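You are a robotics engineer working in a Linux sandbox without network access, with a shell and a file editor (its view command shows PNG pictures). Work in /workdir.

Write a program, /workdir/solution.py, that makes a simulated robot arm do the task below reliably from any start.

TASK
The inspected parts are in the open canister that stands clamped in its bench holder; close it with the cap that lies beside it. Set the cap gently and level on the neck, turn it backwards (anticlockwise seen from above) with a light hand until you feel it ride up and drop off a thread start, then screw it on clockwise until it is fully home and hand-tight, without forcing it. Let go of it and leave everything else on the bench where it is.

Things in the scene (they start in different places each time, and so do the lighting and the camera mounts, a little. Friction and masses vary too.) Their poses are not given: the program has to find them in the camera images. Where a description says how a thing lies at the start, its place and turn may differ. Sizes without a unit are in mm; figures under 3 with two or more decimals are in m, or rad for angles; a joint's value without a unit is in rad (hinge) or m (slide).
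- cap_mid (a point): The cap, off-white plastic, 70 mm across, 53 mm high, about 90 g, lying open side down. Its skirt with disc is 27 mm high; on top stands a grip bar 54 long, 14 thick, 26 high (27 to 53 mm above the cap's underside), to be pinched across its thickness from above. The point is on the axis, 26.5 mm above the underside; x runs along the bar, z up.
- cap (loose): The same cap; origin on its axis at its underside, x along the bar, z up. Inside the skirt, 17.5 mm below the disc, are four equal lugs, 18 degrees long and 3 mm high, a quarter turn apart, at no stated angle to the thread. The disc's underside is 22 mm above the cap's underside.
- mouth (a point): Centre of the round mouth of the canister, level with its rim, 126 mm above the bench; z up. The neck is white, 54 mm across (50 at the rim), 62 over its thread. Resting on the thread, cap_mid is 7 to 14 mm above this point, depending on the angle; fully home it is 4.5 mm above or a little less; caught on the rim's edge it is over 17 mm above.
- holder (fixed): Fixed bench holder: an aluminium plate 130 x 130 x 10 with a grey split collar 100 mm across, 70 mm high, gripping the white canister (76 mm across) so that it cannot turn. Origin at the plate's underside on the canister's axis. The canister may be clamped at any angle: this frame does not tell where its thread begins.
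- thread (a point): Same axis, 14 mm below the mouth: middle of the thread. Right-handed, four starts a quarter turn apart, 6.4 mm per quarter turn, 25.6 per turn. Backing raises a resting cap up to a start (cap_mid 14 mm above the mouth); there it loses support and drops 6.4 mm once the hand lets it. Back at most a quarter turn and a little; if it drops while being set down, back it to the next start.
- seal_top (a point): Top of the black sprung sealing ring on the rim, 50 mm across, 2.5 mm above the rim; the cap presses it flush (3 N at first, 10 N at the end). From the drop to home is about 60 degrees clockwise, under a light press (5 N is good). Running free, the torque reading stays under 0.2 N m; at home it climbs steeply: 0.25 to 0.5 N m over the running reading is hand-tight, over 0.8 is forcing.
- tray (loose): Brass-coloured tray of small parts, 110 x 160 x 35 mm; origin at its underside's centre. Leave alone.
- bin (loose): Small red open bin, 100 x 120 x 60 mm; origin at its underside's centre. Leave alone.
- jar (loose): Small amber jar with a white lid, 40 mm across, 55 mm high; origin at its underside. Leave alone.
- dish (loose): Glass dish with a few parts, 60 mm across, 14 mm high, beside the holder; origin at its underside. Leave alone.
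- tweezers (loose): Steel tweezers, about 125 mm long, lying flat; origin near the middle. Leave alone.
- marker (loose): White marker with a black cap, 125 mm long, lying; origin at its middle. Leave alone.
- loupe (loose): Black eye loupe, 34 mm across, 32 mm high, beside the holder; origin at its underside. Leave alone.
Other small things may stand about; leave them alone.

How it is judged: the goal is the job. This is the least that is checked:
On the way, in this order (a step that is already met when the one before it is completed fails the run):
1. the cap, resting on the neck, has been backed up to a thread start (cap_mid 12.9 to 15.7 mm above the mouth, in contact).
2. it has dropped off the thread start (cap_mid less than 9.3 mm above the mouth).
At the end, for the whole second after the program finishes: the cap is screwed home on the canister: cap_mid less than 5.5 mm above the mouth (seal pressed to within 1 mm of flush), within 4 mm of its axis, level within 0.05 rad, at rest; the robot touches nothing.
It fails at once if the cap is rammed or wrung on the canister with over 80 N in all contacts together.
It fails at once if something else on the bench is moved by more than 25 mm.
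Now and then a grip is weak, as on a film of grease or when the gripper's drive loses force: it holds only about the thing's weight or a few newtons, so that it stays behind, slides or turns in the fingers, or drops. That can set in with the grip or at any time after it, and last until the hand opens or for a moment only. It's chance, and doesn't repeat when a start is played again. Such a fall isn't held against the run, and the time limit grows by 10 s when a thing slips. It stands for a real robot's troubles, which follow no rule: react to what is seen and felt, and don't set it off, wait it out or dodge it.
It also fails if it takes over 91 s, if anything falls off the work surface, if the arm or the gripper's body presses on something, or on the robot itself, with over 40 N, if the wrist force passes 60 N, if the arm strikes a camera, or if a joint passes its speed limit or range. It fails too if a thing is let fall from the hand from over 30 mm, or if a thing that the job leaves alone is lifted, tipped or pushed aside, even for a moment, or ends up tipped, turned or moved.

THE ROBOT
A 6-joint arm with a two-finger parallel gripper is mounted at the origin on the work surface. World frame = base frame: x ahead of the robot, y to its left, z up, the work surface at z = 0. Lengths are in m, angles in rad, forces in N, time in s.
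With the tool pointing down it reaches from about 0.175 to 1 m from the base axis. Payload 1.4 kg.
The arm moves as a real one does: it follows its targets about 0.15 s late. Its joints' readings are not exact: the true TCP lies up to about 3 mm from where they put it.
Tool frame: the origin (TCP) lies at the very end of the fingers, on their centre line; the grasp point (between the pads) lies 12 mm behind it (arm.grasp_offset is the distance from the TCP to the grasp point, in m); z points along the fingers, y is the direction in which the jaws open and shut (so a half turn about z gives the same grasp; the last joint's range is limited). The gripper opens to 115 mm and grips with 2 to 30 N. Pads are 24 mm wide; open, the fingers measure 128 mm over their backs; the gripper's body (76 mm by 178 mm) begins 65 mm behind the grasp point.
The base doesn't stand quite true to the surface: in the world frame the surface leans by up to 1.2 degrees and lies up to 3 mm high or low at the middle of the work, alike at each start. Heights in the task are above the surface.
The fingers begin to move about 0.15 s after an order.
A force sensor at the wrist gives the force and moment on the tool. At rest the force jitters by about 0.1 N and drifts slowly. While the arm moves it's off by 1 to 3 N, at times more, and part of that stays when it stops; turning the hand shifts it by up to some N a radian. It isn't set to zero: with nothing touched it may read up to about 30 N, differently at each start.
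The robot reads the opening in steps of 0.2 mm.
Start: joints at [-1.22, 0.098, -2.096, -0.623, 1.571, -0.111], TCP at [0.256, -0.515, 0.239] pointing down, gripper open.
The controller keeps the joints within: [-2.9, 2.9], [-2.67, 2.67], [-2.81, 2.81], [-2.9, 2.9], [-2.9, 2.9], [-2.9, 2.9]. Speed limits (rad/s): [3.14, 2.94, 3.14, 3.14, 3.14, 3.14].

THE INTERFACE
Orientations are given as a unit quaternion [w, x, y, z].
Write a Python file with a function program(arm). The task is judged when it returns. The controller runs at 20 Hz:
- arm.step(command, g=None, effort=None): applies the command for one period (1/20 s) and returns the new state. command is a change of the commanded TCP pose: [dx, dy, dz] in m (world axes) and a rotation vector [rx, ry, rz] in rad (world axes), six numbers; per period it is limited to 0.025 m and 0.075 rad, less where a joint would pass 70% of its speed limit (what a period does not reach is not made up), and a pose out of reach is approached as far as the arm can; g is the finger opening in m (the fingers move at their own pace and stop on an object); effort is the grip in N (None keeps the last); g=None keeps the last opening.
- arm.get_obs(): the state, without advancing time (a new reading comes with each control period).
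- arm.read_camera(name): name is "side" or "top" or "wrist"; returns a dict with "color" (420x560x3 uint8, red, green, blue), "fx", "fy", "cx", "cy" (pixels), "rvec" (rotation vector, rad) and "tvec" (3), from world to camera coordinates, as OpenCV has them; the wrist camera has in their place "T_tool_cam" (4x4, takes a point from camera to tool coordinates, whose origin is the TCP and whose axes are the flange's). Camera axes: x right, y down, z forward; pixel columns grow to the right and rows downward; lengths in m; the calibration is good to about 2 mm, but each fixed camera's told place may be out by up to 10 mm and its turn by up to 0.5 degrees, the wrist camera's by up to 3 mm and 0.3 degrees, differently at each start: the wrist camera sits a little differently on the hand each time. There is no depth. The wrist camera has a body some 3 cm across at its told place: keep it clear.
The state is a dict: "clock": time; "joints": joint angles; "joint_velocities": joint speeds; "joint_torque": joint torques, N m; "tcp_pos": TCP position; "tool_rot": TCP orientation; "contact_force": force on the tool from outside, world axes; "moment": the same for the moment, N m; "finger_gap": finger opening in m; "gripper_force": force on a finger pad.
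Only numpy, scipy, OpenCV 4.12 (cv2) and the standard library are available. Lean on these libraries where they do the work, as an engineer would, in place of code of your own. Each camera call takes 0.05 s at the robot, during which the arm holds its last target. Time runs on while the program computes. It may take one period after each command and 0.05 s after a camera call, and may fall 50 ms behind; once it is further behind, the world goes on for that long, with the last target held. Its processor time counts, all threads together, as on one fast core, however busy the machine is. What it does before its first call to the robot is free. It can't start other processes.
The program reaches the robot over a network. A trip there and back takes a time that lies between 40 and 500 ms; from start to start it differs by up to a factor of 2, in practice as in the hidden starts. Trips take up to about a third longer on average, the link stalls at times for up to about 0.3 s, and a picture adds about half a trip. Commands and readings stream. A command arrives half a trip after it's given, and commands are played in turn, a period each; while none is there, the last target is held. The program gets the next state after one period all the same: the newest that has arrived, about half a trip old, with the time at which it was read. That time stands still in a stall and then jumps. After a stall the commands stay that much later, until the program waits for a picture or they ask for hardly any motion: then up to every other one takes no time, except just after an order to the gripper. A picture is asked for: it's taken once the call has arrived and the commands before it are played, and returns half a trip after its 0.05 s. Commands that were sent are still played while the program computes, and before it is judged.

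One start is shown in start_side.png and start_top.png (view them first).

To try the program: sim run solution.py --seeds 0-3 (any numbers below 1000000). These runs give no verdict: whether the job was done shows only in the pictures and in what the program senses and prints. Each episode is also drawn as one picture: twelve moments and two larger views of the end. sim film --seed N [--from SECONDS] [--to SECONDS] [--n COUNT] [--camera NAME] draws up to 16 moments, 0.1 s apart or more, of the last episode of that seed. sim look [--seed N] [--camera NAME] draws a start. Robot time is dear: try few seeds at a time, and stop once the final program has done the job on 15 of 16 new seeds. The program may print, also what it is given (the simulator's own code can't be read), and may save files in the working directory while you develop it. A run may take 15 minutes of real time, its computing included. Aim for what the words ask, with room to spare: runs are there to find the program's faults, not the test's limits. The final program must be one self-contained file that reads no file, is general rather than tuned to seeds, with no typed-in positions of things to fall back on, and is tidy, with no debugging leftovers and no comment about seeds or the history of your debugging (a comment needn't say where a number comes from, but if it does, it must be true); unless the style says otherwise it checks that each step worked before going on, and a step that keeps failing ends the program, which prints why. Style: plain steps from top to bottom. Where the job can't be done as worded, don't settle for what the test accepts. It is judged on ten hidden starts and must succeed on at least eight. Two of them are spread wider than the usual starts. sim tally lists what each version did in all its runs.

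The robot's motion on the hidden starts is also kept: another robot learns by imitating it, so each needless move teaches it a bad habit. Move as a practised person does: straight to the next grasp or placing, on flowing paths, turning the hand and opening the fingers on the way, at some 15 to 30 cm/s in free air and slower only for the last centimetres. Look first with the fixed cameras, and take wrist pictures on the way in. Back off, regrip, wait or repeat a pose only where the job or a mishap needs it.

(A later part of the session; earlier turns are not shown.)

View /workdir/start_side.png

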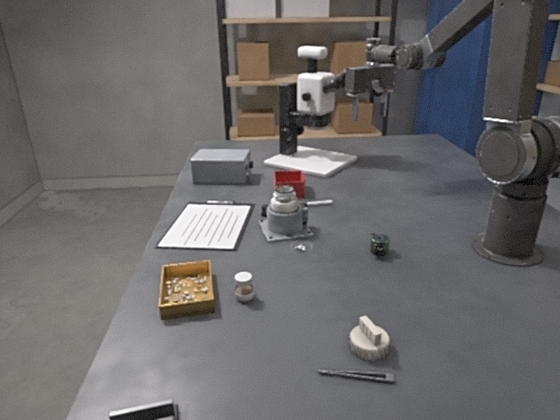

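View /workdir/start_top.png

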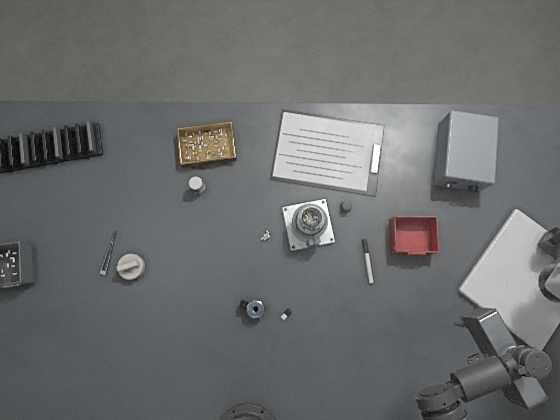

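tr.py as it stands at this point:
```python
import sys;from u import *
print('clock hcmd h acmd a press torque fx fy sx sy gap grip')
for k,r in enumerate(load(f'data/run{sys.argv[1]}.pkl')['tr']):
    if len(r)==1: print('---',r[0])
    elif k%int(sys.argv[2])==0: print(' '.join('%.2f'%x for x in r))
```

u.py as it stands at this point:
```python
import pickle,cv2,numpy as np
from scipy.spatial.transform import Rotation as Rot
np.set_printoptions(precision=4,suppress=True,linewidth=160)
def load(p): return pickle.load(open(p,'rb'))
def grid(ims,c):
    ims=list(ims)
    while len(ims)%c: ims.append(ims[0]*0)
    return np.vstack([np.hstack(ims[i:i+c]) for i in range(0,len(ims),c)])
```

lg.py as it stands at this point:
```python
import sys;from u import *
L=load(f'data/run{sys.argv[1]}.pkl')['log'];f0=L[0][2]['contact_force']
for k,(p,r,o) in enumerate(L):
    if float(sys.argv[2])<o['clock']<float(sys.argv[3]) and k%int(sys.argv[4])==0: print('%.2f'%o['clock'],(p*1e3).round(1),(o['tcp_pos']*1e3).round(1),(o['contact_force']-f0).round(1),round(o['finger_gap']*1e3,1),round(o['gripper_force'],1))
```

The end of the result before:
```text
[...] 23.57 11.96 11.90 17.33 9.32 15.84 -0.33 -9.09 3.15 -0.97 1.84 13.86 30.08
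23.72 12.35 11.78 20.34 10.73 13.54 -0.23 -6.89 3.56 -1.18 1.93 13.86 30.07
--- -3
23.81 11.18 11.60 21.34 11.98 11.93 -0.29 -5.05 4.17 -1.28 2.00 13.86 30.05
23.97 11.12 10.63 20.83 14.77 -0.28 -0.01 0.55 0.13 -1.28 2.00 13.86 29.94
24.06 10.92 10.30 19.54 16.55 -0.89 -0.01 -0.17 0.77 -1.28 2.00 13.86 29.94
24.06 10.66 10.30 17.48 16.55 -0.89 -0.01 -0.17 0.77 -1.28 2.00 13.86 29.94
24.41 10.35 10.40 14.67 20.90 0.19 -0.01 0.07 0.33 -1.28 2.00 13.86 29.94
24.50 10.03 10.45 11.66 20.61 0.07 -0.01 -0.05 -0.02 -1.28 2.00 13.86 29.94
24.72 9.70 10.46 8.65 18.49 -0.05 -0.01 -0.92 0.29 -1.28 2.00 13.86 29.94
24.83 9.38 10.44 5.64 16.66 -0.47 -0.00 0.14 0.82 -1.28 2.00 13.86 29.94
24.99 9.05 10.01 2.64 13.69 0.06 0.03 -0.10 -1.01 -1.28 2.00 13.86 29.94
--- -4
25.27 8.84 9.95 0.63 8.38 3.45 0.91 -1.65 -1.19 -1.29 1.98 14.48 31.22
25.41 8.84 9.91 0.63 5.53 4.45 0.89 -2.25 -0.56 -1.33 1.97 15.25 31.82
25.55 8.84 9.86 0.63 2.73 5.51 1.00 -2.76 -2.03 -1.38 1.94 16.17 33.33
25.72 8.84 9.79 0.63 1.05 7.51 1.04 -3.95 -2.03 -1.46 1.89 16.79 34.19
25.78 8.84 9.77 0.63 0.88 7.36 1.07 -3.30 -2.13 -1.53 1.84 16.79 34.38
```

```bash
cd /workdir; python3 tr.py 2 3 | sed -n '/--- -1/,$p';  python3 tr.py 1 3 | sed -n '/--- -1/,$p'
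```

```text
--- -1
20.48 15.21 15.50 0.00 0.02 0.45 0.09 4.79 3.07 0.05 0.04 13.86 29.96
20.62 14.76 15.50 0.00 0.02 0.39 0.09 4.79 3.08 0.17 0.11 13.86 29.96
20.77 14.31 15.47 0.00 0.02 1.05 0.09 4.60 3.04 0.28 0.19 13.86 29.96
20.92 13.86 15.23 0.00 0.02 2.02 0.06 4.09 2.04 0.38 0.24 13.86 29.96
21.08 13.41 14.69 0.00 -0.00 1.92 0.04 3.56 1.80 0.47 0.28 13.86 29.96
21.23 12.96 14.21 0.00 -0.04 2.08 0.01 2.29 1.88 0.52 0.32 13.86 29.95
21.38 12.51 13.80 0.00 -0.05 1.90 0.01 2.21 1.96 0.57 0.35 13.86 29.95
21.52 12.06 13.35 0.00 -0.06 1.93 0.01 2.49 2.00 0.62 0.39 13.86 29.95
21.66 11.61 12.91 0.00 -0.07 2.28 0.00 2.24 2.14 0.66 0.44 13.86 29.95
21.82 11.16 12.43 0.00 -0.08 2.16 0.01 2.55 2.16 0.71 0.48 13.86 29.95
21.98 10.71 11.95 0.00 -0.09 2.31 0.01 2.41 2.09 0.76 0.52 13.86 29.95
22.13 10.26 11.44 0.00 -0.08 2.14 0.01 2.30 1.42 0.81 0.56 13.86 29.95
22.27 9.81 11.00 0.00 -0.07 1.72 0.00 2.10 1.08 0.85 0.58 13.86 29.95
22.43 9.36 10.45 0.00 -0.06 1.48 0.01 1.82 0.63 0.88 0.59 13.86 29.95
22.55 8.91 10.07 0.00 -0.06 1.13 0.01 1.68 0.42 0.90 0.60 13.86 29.95
22.73 8.46 9.51 0.00 -0.06 1.13 0.01 1.11 0.31 0.91 0.60 13.86 29.95
22.88 8.01 9.05 0.00 -0.05 0.86 0.01 0.79 0.30 0.91 0.60 13.86 29.94
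23.03 7.56 8.58 0.00 -0.05 0.77 0.02 0.53 0.03 0.91 0.60 13.86 29.94
23.18 7.11 8.17 0.00 -0.05 1.53 0.02 0.01 0.04 0.91 0.60 13.86 29.94
--- -2
23.28 8.09 8.02 0.00 -0.05 5.35 0.03 -2.70 0.35 0.90 0.60 13.86 29.95
23.43 8.17 7.90 0.52 -0.05 10.60 0.02 -6.12 0.99 0.78 0.62 13.86 29.98
23.56 8.39 7.86 1.80 -0.05 11.65 0.00 -6.31 1.03 0.63 0.65 13.86 30.01
23.70 8.68 7.91 3.87 0.08 8.81 -0.06 -3.29 0.54 0.52 0.67 13.86 29.99
23.88 8.92 8.05 6.67 1.16 4.76 -0.08 0.65 1.42 0.52 0.67 13.86 29.98
24.00 9.11 8.21 9.68 2.44 2.17 -0.05 0.78 0.37 0.52 0.68 13.86 29.97
24.17 9.20 8.63 12.35 5.05 -0.20 -0.02 2.70 -0.40 0.57 0.67 13.86 29.97
24.29 9.10 8.84 12.66 7.41 -0.14 -0.03 2.15 -0.91 0.61 0.65 13.86 29.97
24.48 8.76 8.99 12.66 10.89 0.98 -0.04 3.25 -1.28 0.67 0.63 13.86 29.97
24.63 8.24 9.04 12.66 12.31 0.52 -0.03 2.32 -0.74 0.72 0.61 13.86 29.97
24.77 7.69 9.05 12.66 12.56 0.72 -0.03 1.93 -0.58 0.75 0.60 13.86 29.97
24.92 7.14 9.00 12.66 12.62 1.66 0.01 0.53 -0.27 0.76 0.59 13.86 29.97
25.06 7.20 8.72 13.18 12.63 14.11 0.02 -8.19 1.74 0.64 0.62 13.86 30.00
25.19 7.47 8.65 14.47 12.63 17.47 -0.05 -10.23 2.90 0.41 0.67 13.86 30.03
25.35 7.80 8.61 16.53 12.69 18.68 -0.08 -11.25 2.82 0.18 0.73 13.86 30.04
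25.53 8.18 8.68 19.34 13.31 15.71 -0.27 -7.07 2.19 -0.03 0.79 13.86 30.05
25.67 8.57 8.81 22.35 14.47 13.24 -0.30 -3.36 2.15 -0.15 0.84 13.86 30.04
25.82 8.96 8.99 25.35 16.65 11.44 -0.27 -2.98 2.30 -0.21 0.89 13.86 30.03
25.98 9.30 9.23 28.36 19.38 8.50 -0.21 -1.13 1.48 -0.24 0.92 13.86 30.02
26.13 9.59 9.47 31.37 22.50 7.11 -0.16 -1.20 1.77 -0.26 0.95 13.86 30.01
26.27 9.85 9.69 34.38 25.34 6.14 -0.16 -1.34 1.05 -0.27 0.96 13.86 30.00
26.37 10.09 9.82 37.39 27.17 5.56 -0.15 -0.32 1.13 -0.27 0.97 13.86 30.00
26.57 10.31 10.12 40.39 31.34 5.51 -0.13 0.10 0.18 -0.27 0.97 13.86 30.00
26.73 10.55 10.35 43.40 34.51 5.75 -0.13 -0.26 0.78 -0.27 0.97 13.86 30.00
26.87 10.79 10.54 46.41 37.18 5.77 -0.14 -0.33 0.35 -0.27 0.97 13.86 30.00
27.02 11.02 10.75 49.42 40.19 5.15 -0.13 -0.31 0.88 -0.27 0.97 13.86 30.00
27.16 11.24 10.96 52.43 43.03 5.75 -0.14 0.49 0.35 -0.27 0.98 13.86 30.00
27.31 11.46 11.18 55.43 46.04 5.43 -0.14 -0.17 0.43 -0.27 0.98 13.86 30.00
27.45 11.68 11.38 58.44 48.88 4.88 -0.14 -0.73 -0.09 -0.28 0.98 13.86 30.00
27.62 11.89 11.62 61.45 52.22 4.81 -0.14 -0.37 -0.70 -0.28 0.98 13.86 30.00
27.77 12.12 11.85 64.46 55.40 5.12 -0.13 0.26 -0.28 -0.28 0.98 13.86 30.00
27.93 12.33 12.06 67.47 58.40 4.80 -0.13 -0.05 0.01 -0.28 0.98 13.86 30.00
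28.07 12.55 12.27 70.47 61.41 5.52 -0.14 0.05 -0.29 -0.28 0.98 13.86 30.00
28.23 12.77 12.48 73.48 64.42 5.68 -0.13 0.94 -0.91 -0.27 0.98 13.86 30.00
28.36 12.99 12.67 76.49 67.09 5.64 -0.14 0.28 -0.73 -0.27 0.97 13.86 30.00
28.53 13.21 12.91 79.50 70.60 4.94 -0.13 0.67 -0.01 -0.27 0.97 13.86 30.00
28.66 13.42 13.06 82.51 73.10 4.47 -0.13 1.07 -1.00 -0.27 0.97 13.86 30.00
28.82 13.62 13.25 85.51 76.28 4.95 -0.12 0.79 -0.43 -0.26 0.97 13.86 30.00
28.98 13.82 13.41 88.52 79.62 4.72 -0.12 0.62 -0.24 -0.26 0.97 13.86 30.00
29.13 14.02 13.41 91.53 82.64 3.47 -0.10 0.09 -0.26 -0.26 0.97 13.86 30.00
29.27 14.19 13.23 94.54 85.48 0.91 -0.07 0.20 -1.26 -0.27 0.96 13.86 30.00
29.39 14.23 13.27 96.51 87.83 0.31 -0.06 2.00 -1.32 -0.24 0.95 13.86 30.00
29.57 14.05 13.45 96.51 91.50 0.05 -0.06 1.98 -1.34 -0.20 0.93 13.86 30.00
29.73 13.64 13.62 96.51 94.41 0.57 -0.07 1.55 -0.50 -0.18 0.91 13.86 30.00
29.87 13.09 13.75 96.51 95.97 -0.41 -0.06 0.93 -1.78 -0.16 0.89 13.86 30.00
30.02 12.52 13.78 96.51 96.38 0.00 -0.08 0.86 -2.02 -0.15 0.86 13.86 30.00
30.18 11.96 13.85 96.51 96.46 -0.12 -0.05 -0.13 -0.71 -0.14 0.84 13.86 30.00
30.33 11.40 13.53 96.51 96.48 0.68 -0.04 -0.47 -0.33 -0.14 0.84 13.86 30.00
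30.48 10.85 12.80 96.51 96.48 0.58 -0.02 -0.36 -0.37 -0.14 0.84 13.86 30.00
30.61 10.30 12.11 96.51 96.48 0.52 -0.03 -0.17 -0.26 -0.14 0.84 13.86 30.00
30.63 9.75 12.00 96.51 96.48 0.61 -0.03 -0.46 -0.46 -0.14 0.84 13.86 30.00
30.93 9.20 10.83 96.51 96.48 0.82 -0.03 -0.07 -0.76 -0.14 0.84 13.86 30.00
31.07 8.66 10.62 96.51 96.48 0.62 -0.03 0.00 -0.65 -0.14 0.84 13.86 30.00
31.23 8.11 10.26 96.51 96.48 0.65 -0.03 0.11 -0.78 -0.14 0.84 13.86 30.00
31.35 7.56 9.78 96.51 96.48 0.75 -0.03 -0.02 -0.80 -0.14 0.84 13.86 30.00
31.52 7.01 9.11 96.51 96.48 0.63 -0.03 0.15 -0.27 -0.14 0.84 13.86 30.00
31.66 6.46 8.65 96.51 96.48 2.02 -0.03 -0.39 -0.28 -0.14 0.84 13.86 30.00
--- -3
31.78 8.04 8.44 96.60 96.48 6.21 -0.01 -3.48 0.30 -0.18 0.84 13.86 30.00
31.93 8.07 8.31 96.09 96.48 11.50 -0.04 -6.96 1.56 -0.32 0.87 13.86 30.00
32.07 8.15 8.23 94.80 96.47 16.49 -0.09 -10.17 2.53 -0.54 0.93 13.86 30.00
32.23 8.18 8.18 92.73 96.47 19.05 -0.11 -11.22 3.00 -0.78 0.99 13.86 30.00
32.33 8.15 8.29 89.93 96.44 10.15 -0.08 -3.58 1.35 -0.91 1.03 13.86 30.00
32.48 8.00 8.35 86.92 95.90 6.27 0.05 -0.86 1.23 -0.92 1.04 13.86 30.00
32.67 7.78 8.32 83.91 93.96 2.69 0.02 1.26 0.53 -0.91 1.05 13.86 30.00
32.82 7.50 8.32 80.90 91.78 0.50 0.05 3.26 -0.36 -0.88 1.04 13.86 30.00
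32.98 7.18 8.40 77.89 88.63 0.03 0.06 3.77 -0.34 -0.80 1.02 13.86 30.00
33.12 6.86 8.40 74.89 85.99 -0.44 0.06 4.60 -0.31 -0.70 1.01 13.86 30.00
33.27 6.53 8.40 71.88 82.83 -0.24 0.06 4.26 -0.47 -0.59 1.00 13.86 30.00
33.41 6.21 8.39 68.87 80.16 -0.05 0.05 3.84 0.02 -0.50 1.00 13.86 30.00
33.54 5.89 8.13 65.86 77.49 0.94 0.05 2.84 0.24 -0.43 1.00 13.86 30.00
33.73 5.58 7.64 62.85 73.65 0.27 0.05 3.57 -0.38 -0.37 1.00 13.86 30.00
33.87 5.27 7.30 59.85 70.98 0.44 0.04 2.36 0.02 -0.32 1.00 13.86 30.00
34.02 4.95 6.96 56.84 67.81 1.56 0.05 2.20 0.22 -0.26 0.99 13.86 30.00
34.17 4.69 6.76 53.83 64.97 3.76 0.06 1.29 0.96 -0.24 1.00 13.86 30.00
34.33 4.45 6.47 50.82 61.80 4.91 0.07 0.89 0.66 -0.22 1.01 13.86 30.00
34.46 4.33 6.23 49.13 59.13 4.58 0.07 0.54 0.26 -0.22 1.01 13.86 30.00
34.63 4.25 5.96 48.10 55.63 5.17 0.07 -0.17 1.28 -0.22 1.02 13.86 30.00
34.76 4.18 5.82 47.07 53.13 5.84 0.09 -0.29 0.78 -0.22 1.02 13.86 30.00
34.92 4.13 5.66 46.04 50.27 6.09 0.10 -0.10 0.79 -0.22 1.02 13.86 30.00
35.07 4.08 5.54 45.01 48.92 6.05 0.09 -0.37 0.60 -0.22 1.02 13.86 30.00
35.23 4.03 5.51 43.97 47.70 6.62 0.10 0.29 0.52 -0.22 1.02 13.86 30.00
35.38 4.00 5.48 42.94 46.66 7.09 0.10 -0.14 1.06 -0.22 1.02 13.86 30.00
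35.53 3.96 5.46 41.91 45.62 6.78 0.12 -0.26 0.83 -0.22 1.02 13.86 30.00
35.68 3.93 5.43 40.88 44.59 6.57 0.10 0.47 0.53 -0.22 1.02 13.86 30.00
35.83 3.89 5.41 39.85 43.62 7.20 0.10 0.70 0.40 -0.22 1.02 13.86 30.00
35.95 3.86 5.40 38.82 42.76 6.47 0.11 0.20 0.15 -0.22 1.02 13.86 30.00
36.12 3.83 5.38 37.79 41.55 6.59 0.10 0.12 0.74 -0.22 1.02 13.86 30.00
36.28 3.79 5.35 36.76 40.47 6.81 0.10 -0.43 0.91 -0.22 1.02 13.86 30.00
36.43 3.77 5.33 35.72 39.43 6.69 0.10 -0.34 0.09 -0.22 1.02 13.86 30.00
36.58 3.74 5.32 34.69 38.46 7.04 0.10 0.06 0.41 -0.22 1.02 13.86 30.00
36.72 3.72 5.30 33.66 37.48 7.15 0.10 0.05 0.21 -0.22 1.02 13.86 30.00
36.88 3.69 5.28 32.63 36.34 7.06 0.11 0.45 0.06 -0.22 1.02 13.86 30.00
37.02 3.66 5.26 31.60 35.42 7.47 0.11 0.17 0.35 -0.22 1.02 13.86 30.00
37.17 3.64 5.24 30.57 34.34 6.56 0.12 0.54 0.16 -0.22 1.02 13.86 30.00
37.30 3.60 5.20 29.54 33.48 6.51 0.13 0.87 0.03 -0.22 1.02 13.86 30.00
37.47 3.56 5.13 28.50 32.34 5.71 0.14 1.10 0.06 -0.22 1.02 13.86 30.00
37.59 3.52 5.05 27.47 31.47 7.39 0.13 0.85 0.10 -0.22 1.02 13.86 30.00
37.59 3.50 5.05 26.44 31.47 7.39 0.13 0.85 0.10 -0.22 1.02 13.86 30.00
37.92 3.47 4.91 25.41 29.18 6.83 0.17 0.92 -0.16 -0.21 1.02 13.86 30.01
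38.08 3.44 4.84 24.38 28.09 6.47 0.17 1.31 0.09 -0.20 1.02 13.86 30.01
38.23 3.39 4.77 23.35 27.06 6.57 0.19 1.31 -0.32 -0.19 1.02 13.86 30.01
38.37 3.35 4.70 22.32 26.13 7.05 0.20 1.35 0.66 -0.18 1.02 13.86 30.01
38.53 3.31 4.63 21.29 24.99 6.09 0.19 1.40 0.45 -0.17 1.02 13.86 30.01
38.68 3.26 4.57 20.25 23.96 5.77 0.21 1.44 0.45 -0.15 1.03 13.86 30.01
38.80 3.21 4.52 19.22 23.16 5.36 0.22 1.65 0.68 -0.14 1.03 13.86 30.02
38.98 3.16 4.43 18.19 21.90 6.77 0.25 1.73 0.43 -0.12 1.04 13.86 30.02
39.11 3.13 4.39 17.16 21.05 6.15 0.29 1.92 0.21 -0.10 1.04 13.86 30.03
39.27 3.09 4.34 16.13 19.97 6.07 0.35 1.60 0.64 -0.08 1.05 13.86 30.04
--- -4
39.38 3.09 4.30 16.13 19.17 6.80 0.39 1.84 0.21 -0.06 1.05 13.86 30.05
39.50 3.09 4.26 16.13 18.38 6.39 0.47 1.74 0.04 -0.03 1.05 13.86 30.07
39.67 3.09 4.21 16.13 17.20 5.75 0.57 2.26 -0.12 -0.00 1.05 13.86 30.11
39.83 3.09 4.18 16.13 16.42 6.68 0.63 1.75 0.44 0.03 1.06 13.86 30.15
39.98 3.09 4.17 16.13 16.23 7.04 0.58 1.36 0.47 0.04 1.06 13.86 30.12
--- -1
21.35 15.35 14.81 0.00 -0.11 -0.60 -0.02 0.15 4.76 -0.03 0.80 13.86 29.95
21.51 14.90 14.82 0.00 -0.11 -0.46 -0.03 0.33 4.61 -0.02 0.91 13.86 29.95
21.67 14.45 14.85 0.00 -0.09 -0.26 -0.02 0.62 4.24 -0.00 1.01 13.86 29.95
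21.79 14.00 14.86 0.00 -0.08 -0.29 -0.02 0.72 3.95 0.01 1.10 13.86 29.95
21.98 13.55 14.80 0.00 -0.07 1.52 0.03 -1.86 2.85 -0.01 1.16 13.86 29.95
22.12 13.10 14.30 0.00 -0.07 1.65 0.01 -1.04 2.83 -0.04 1.22 13.86 29.95
22.27 12.65 13.70 0.00 -0.08 1.72 0.00 -0.08 2.14 -0.05 1.26 13.86 29.95
22.42 12.20 13.11 0.00 -0.08 1.06 0.00 0.09 1.41 -0.05 1.29 13.86 29.95
--- -2
22.64 12.84 12.66 0.26 -0.08 6.89 0.01 -3.08 0.57 -0.09 1.31 13.86 29.96
22.77 12.99 12.51 1.29 -0.08 11.63 -0.00 -6.03 0.81 -0.21 1.32 13.86 29.97
22.97 13.28 12.47 3.09 -0.02 12.30 -0.05 -6.27 0.94 -0.37 1.34 13.86 29.98
23.11 13.60 12.56 5.67 0.53 7.39 -0.14 -2.57 1.70 -0.47 1.37 13.86 29.96
23.27 13.84 12.78 8.68 1.97 3.37 -0.09 0.95 1.62 -0.46 1.39 13.86 29.96
23.42 14.02 12.93 11.69 4.14 2.30 -0.03 1.28 0.37 -0.45 1.40 13.86 29.95
23.57 14.16 12.79 14.70 6.89 1.42 -0.04 -0.30 -0.82 -0.45 1.39 13.86 29.95
23.73 14.23 12.65 16.93 10.03 -0.37 -0.03 1.06 -0.59 -0.44 1.39 13.86 29.95
23.84 14.16 12.71 17.56 12.37 0.13 -0.02 1.50 -0.62 -0.42 1.38 13.86 29.95
24.02 13.90 12.77 17.56 15.45 -0.36 -0.02 0.75 0.65 -0.41 1.38 13.86 29.95
24.16 13.42 13.02 17.56 17.02 0.28 -0.02 -0.16 0.01 -0.41 1.38 13.86 29.95
24.30 12.86 13.27 17.56 17.43 0.31 -0.02 0.40 -0.11 -0.41 1.38 13.86 29.95
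24.44 12.30 13.54 17.56 17.49 0.07 -0.02 0.22 0.03 -0.41 1.38 13.86 29.95
24.62 11.74 13.31 17.56 17.50 -0.21 -0.01 0.15 0.17 -0.41 1.38 13.86 29.95
24.76 11.18 12.50 17.56 17.49 -0.33 -0.02 0.63 0.36 -0.41 1.38 13.86 29.95
24.93 10.62 11.62 17.56 17.49 0.01 -0.02 0.32 0.03 -0.41 1.38 13.86 29.95
25.07 10.05 11.08 17.56 17.49 0.14 -0.02 0.44 -0.10 -0.41 1.38 13.86 29.95
25.20 9.50 10.57 17.56 17.49 0.16 -0.01 0.48 0.04 -0.41 1.38 13.86 29.95
25.37 8.94 9.93 17.56 17.49 0.20 -0.02 0.36 0.16 -0.41 1.38 13.86 29.95
25.52 8.38 9.37 17.56 17.49 -0.18 -0.03 0.28 0.16 -0.41 1.38 13.86 29.95
25.67 7.82 8.82 17.56 17.49 0.01 -0.00 0.51 0.03 -0.41 1.38 13.86 29.95
25.82 7.26 8.26 17.56 17.48 0.08 -0.02 0.27 0.28 -0.41 1.38 13.86 29.95
25.97 6.70 7.78 17.56 17.48 2.28 0.01 -0.57 0.20 -0.41 1.38 13.86 29.95
--- -3
26.05 7.23 7.66 17.65 17.48 5.94 -0.01 -2.37 0.22 -0.43 1.38 13.86 29.96
26.21 7.26 7.54 17.13 17.47 12.55 -0.07 -6.92 1.06 -0.57 1.40 13.86 29.98
26.36 7.35 7.47 15.84 17.47 16.28 -0.12 -9.38 1.45 -0.80 1.43 13.86 30.01
26.51 7.38 7.48 13.78 17.37 15.47 -0.05 -8.73 1.41 -1.04 1.47 13.86 30.00
26.65 7.35 7.52 10.97 16.67 10.95 0.06 -3.05 -0.56 -1.15 1.48 13.86 29.98
26.80 7.25 7.50 7.96 15.19 9.25 0.11 -1.75 -1.71 -1.18 1.45 13.86 29.97
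26.96 7.13 7.38 4.96 12.77 8.01 0.08 -1.14 -1.38 -1.21 1.42 13.86 29.96
27.11 6.98 7.22 1.95 10.53 8.26 0.08 -1.35 -2.20 -1.22 1.40 13.86 29.96
27.27 6.84 7.06 -1.06 8.12 7.95 0.08 -1.64 -1.75 -1.25 1.37 13.86 29.96
27.42 6.69 6.88 -4.07 5.25 7.45 0.07 -1.60 -1.21 -1.28 1.34 13.86 29.96
27.55 6.51 6.71 -7.08 2.60 5.62 0.06 -0.66 -1.01 -1.29 1.33 13.86 29.96
27.72 6.29 6.54 -10.08 -0.73 3.52 0.07 -0.44 0.68 -1.29 1.33 13.86 29.95
27.87 6.04 6.43 -13.09 -3.73 0.99 0.06 0.58 1.21 -1.29 1.33 13.86 29.95
28.02 5.74 6.32 -16.10 -6.90 2.26 0.09 0.96 1.39 -1.28 1.35 13.86 29.95
28.17 5.48 6.23 -19.11 -9.74 2.99 0.09 0.13 1.21 -1.28 1.35 13.86 29.95
28.31 5.22 6.07 -22.12 -12.58 3.43 0.09 0.11 0.47 -1.27 1.35 13.86 29.95
28.47 4.98 5.85 -25.12 -15.75 4.48 0.11 0.38 0.20 -1.27 1.35 13.86 29.95
28.62 4.76 5.65 -28.13 -18.92 4.30 0.11 -0.73 0.27 -1.27 1.35 13.86 29.95
28.77 4.63 5.48 -29.82 -21.76 5.98 0.12 -0.41 0.94 -1.27 1.35 13.86 29.95
28.92 4.57 5.30 -30.85 -24.76 5.67 0.12 -1.20 0.49 -1.28 1.36 13.86 29.95
29.07 4.52 5.16 -31.89 -27.69 5.46 0.14 -0.49 0.87 -1.28 1.36 13.86 29.95
29.21 4.46 5.03 -32.92 -29.47 5.74 0.15 -1.00 1.34 -1.28 1.36 13.86 29.95
29.33 4.40 4.98 -33.95 -30.49 6.36 0.15 -1.24 0.55 -1.29 1.37 13.86 29.95
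29.50 4.36 4.94 -34.98 -31.68 6.22 0.15 -0.89 1.05 -1.29 1.37 13.86 29.95
29.68 4.32 4.89 -36.01 -32.88 6.50 0.15 -0.44 0.76 -1.30 1.38 13.86 29.95
29.82 4.29 4.86 -37.04 -33.85 6.45 0.14 -0.99 0.53 -1.30 1.38 13.86 29.95
29.97 4.25 4.83 -38.07 -34.88 6.88 0.15 -0.56 0.72 -1.30 1.38 13.86 29.95
30.07 4.22 4.81 -39.10 -35.62 7.06 0.14 -0.71 0.24 -1.30 1.38 13.86 29.95
30.27 4.19 4.79 -40.14 -36.99 6.79 0.15 -0.80 0.46 -1.31 1.38 13.86 29.95
30.41 4.16 4.78 -41.17 -37.90 6.66 0.15 -0.50 0.74 -1.31 1.38 13.86 29.95
30.56 4.12 4.75 -42.20 -38.92 6.62 0.15 -0.29 0.51 -1.31 1.38 13.86 29.95
30.72 4.09 4.71 -43.23 -40.00 6.41 0.17 -0.64 0.62 -1.31 1.38 13.86 29.95
30.88 4.04 4.66 -44.26 -41.08 5.95 0.18 -0.33 0.17 -1.31 1.38 13.86 29.95
31.02 3.99 4.59 -45.29 -42.06 6.01 0.19 0.03 -0.24 -1.31 1.38 13.86 29.95
31.18 3.94 4.52 -46.32 -43.14 6.25 0.20 0.08 0.14 -1.31 1.38 13.86 29.95
31.32 3.89 4.48 -47.35 -44.11 6.10 0.20 0.19 0.27 -1.31 1.38 13.86 29.95
31.43 3.85 4.42 -48.39 -44.92 7.05 0.20 0.25 0.23 -1.31 1.38 13.86 29.95
31.60 3.81 4.36 -49.42 -46.06 5.65 0.22 0.54 0.43 -1.31 1.38 13.86 29.96
31.76 3.76 4.29 -50.45 -47.16 6.36 0.23 1.01 0.88 -1.30 1.39 13.86 29.96
31.91 3.71 4.24 -51.48 -48.20 6.03 0.24 1.77 1.22 -1.29 1.40 13.86 29.96
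32.05 3.66 4.18 -52.51 -49.18 5.87 0.25 1.89 1.36 -1.26 1.42 13.86 29.96
32.20 3.61 4.12 -53.54 -50.22 6.15 0.24 2.20 1.50 -1.22 1.45 13.86 29.96
32.37 3.56 4.06 -54.57 -51.36 5.97 0.27 2.46 2.02 -1.17 1.48 13.86 29.96
32.52 3.51 3.99 -55.61 -52.39 6.11 0.28 2.86 1.78 -1.11 1.52 13.86 29.97
32.67 3.46 3.92 -56.64 -53.48 6.24 0.30 2.45 1.62 -1.06 1.56 13.86 29.97
32.82 3.42 3.87 -57.67 -54.46 5.97 0.31 2.68 1.75 -1.01 1.59 13.86 29.97
32.97 3.38 3.82 -58.70 -55.48 6.69 0.35 2.24 1.33 -0.96 1.62 13.86 29.98
--- -4
33.06 3.38 3.79 -58.70 -56.11 6.42 0.38 2.08 0.95 -0.94 1.63 13.86 29.98
33.23 3.38 3.74 -58.70 -57.25 6.79 0.41 2.52 0.79 -0.90 1.65 13.86 29.99
33.37 3.38 3.69 -58.70 -58.19 6.14 0.46 2.55 0.91 -0.85 1.66 13.86 30.01
33.47 3.38 3.67 -58.70 -58.54 6.67 0.47 2.52 1.00 -0.80 1.68 13.86 30.02
33.67 3.38 3.65 -58.70 -58.71 7.24 0.46 1.73 1.03 -0.77 1.70 13.86 30.01
```

```bash
cd /workdir; python3 - <<'E'
from u import *
for s in range(3):
    L=load(f'data/run{s}.pkl')['log']
    J=[k for k in range(1,220) if L[k][2]['clock']-L[k-1][2]['clock']>.35]
    for j in J:
        print(s,'cmd',L[j-1][0]*1e3,'sync',(L[j][0]-L[j-1][0])*1e3)
        for k in list(range(j-3,j))+[j,j+2,j+4,j+6]: print('  %.2f'%L[k][2]['clock'],((L[k][2]['tcp_pos']-L[j-1][0])*1e3).round(2),abs(L[k][2]['joint_velocities']).max().round(3))
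E
python3 lg.py 0 5.9 7.6 2
```

```text
0 cmd [472.5 178.  110. ] sync [ 0.1969 -0.2047  2.1211]
  4.55 [-2.54 -7.82 24.14] 0.552
  4.59 [-2.07 -4.68 17.23] 0.466
  4.67 [-2.13 -1.54  6.57] 0.265
  5.12 [ 0.42 -0.15  2.1 ] 0.011
  5.26 [ 0.23 -0.2   1.23] 0.013
  5.35 [ 0.11 -0.22  0.8 ] 0.008
  5.44 [ 0.09 -0.23  0.6 ] 0.008
0 cmd [543.1158 -27.0747 181.    ] sync [-0.4312  0.6752 -1.2788]
  8.61 [-7.45 17.47  0.73] 0.456
  8.66 [-4.97 11.   -0.1 ] 0.343
  8.69 [-3.73  7.71 -0.53] 0.275
  9.32 [-0.29  0.36 -1.64] 0.004
  9.39 [-0.27  0.25 -1.7 ] 0.002
  9.45 [-0.25  0.19 -1.71] 0.001
  9.61 [-0.22  0.04 -1.71] 0.006
1 cmd [432.  329.5 110. ] sync [0.434  0.0037 2.4118]
  5.08 [-2.38 -9.79 25.1 ] 0.541
  5.14 [-1.9  -4.52 14.66] 0.401
  5.19 [-2.1  -2.64  8.34] 0.282
  5.72 [ 0.2  -0.07  1.56] 0.015
  5.83 [ 0.05 -0.16  0.91] 0.009
  5.91 [ 0.06 -0.16  0.69] 0.004
  6.00 [ 0.08 -0.14  0.59] 0.002
1 cmd [410.472   94.7813 181.    ] sync [-0.1903  0.408  -1.5278]
  9.12 [ 1.97 21.43  0.71] 0.495
  9.16 [ 1.26 16.21  0.19] 0.423
  9.20 [ 0.57 10.91 -0.33] 0.33
  9.82 [-0.33  0.14 -1.71] 0.003
  9.90 [-0.32  0.02 -1.77] 0.003
  10.02 [-0.35 -0.1  -1.91] 0.002
  10.11 [-0.37 -0.17 -1.97] 0.004
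2 cmd [664.5 130.  110. ] sync [0.1745 0.3189 2.0416]
  4.65 [-3.21 -2.18 14.9 ] 0.305
  4.69 [-2.78 -0.73  9.42] 0.228
  4.73 [-2.64 -0.07  5.32] 0.153
  5.26 [0.06 0.17 1.31] 0.012
  5.38 [-0.07 -0.    0.67] 0.006
  5.49 [-0.   -0.09  0.56] 0.002
  5.60 [ 0.11 -0.12  0.57] 0.012
2 cmd [449.341   14.9967 181.    ] sync [ 0.2834 -0.349  -1.7582]
  9.10 [10.29  5.7  -0.86] 0.422
  9.14 [ 6.54  3.67 -1.14] 0.328
  9.19 [ 3.37  1.9  -1.35] 0.226
  9.72 [-0.14 -0.31 -2.09] 0.004
  9.82 [-0.14 -0.38 -1.87] 0.005
  9.93 [-0.13 -0.42 -1.71] 0.003
  10.03 [-0.16 -0.53 -1.65] 0.007
5.91 [463.6 172.9  43. ] [465.2 174.4  85.8] [ 1.2 -1.4  0.6] 45.0 0.0
6.00 [463.6 172.9  38.2] [464.  173.7  73.8] [1.8 0.4 1.1] 45.0 0.0
6.11 [463.6 172.9  36.9] [463.1 173.3  59. ] [ 1.  -0.   0.1] 45.0 0.0
6.21 [463.6 172.9  36.8] [462.1 172.9  46.7] [-0.1 -1.2  0.3] 45.0 0.0
6.30 [463.6 172.9  36.8] [461.1 172.7  38.6] [-0.2 -1.4 -0.4] 45.0 0.0
6.39 [463.6 172.9  36.8] [461.6 172.7  35.3] [ 0.7 -0.6 -0.3] 45.0 0.0
6.51 [463.6 172.9  36.8] [463.1 173.   35.4] [-0.1 -0.7  0.1] 45.0 0.0
6.60 [463.6 172.9  36.8] [463.6 173.1  35.8] [ 0.6 -0.6  0. ] 39.6 0.0
6.67 [463.6 172.9  36.8] [463.6 173.   35.8] [ 0.7 -0.4  0.2] 29.1 0.0
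6.79 [463.6 172.9  36.8] [463.7 173.2  35.9] [-1.4 -0.5  3.7] 13.9 29.9
6.89 [463.6 172.9  37.7] [463.7 173.2  35.9] [-1.4 -0.7  3.9] 13.9 29.9
7.00 [463.6 172.9  43.1] [463.7 173.2  35.9] [-1.7 -1.   5.4] 13.9 30.0
7.11 [463.6 172.8  56.6] [463.8 173.1  35.8] [-2.4 -1.3  6.9] 13.9 30.0
7.19 [463.8 172.2  78.2] [463.7 173.1  35.9] [-1.3 -0.3  4.9] 13.9 29.9
7.30 [464.7 170.  104.2] [462.9 172.9  36.8] [ 0.6 -0.5 -1.9] 13.9 29.9
7.41 [467.1 164.1 130.5] [462.3 172.6  44. ] [ 0.2  0.6 -1.5] 13.9 29.9
7.51 [471.8 152.3 154.2] [462.2 172.3  59.6] [ 0.1  0.1 -2.2] 13.9 29.9
```

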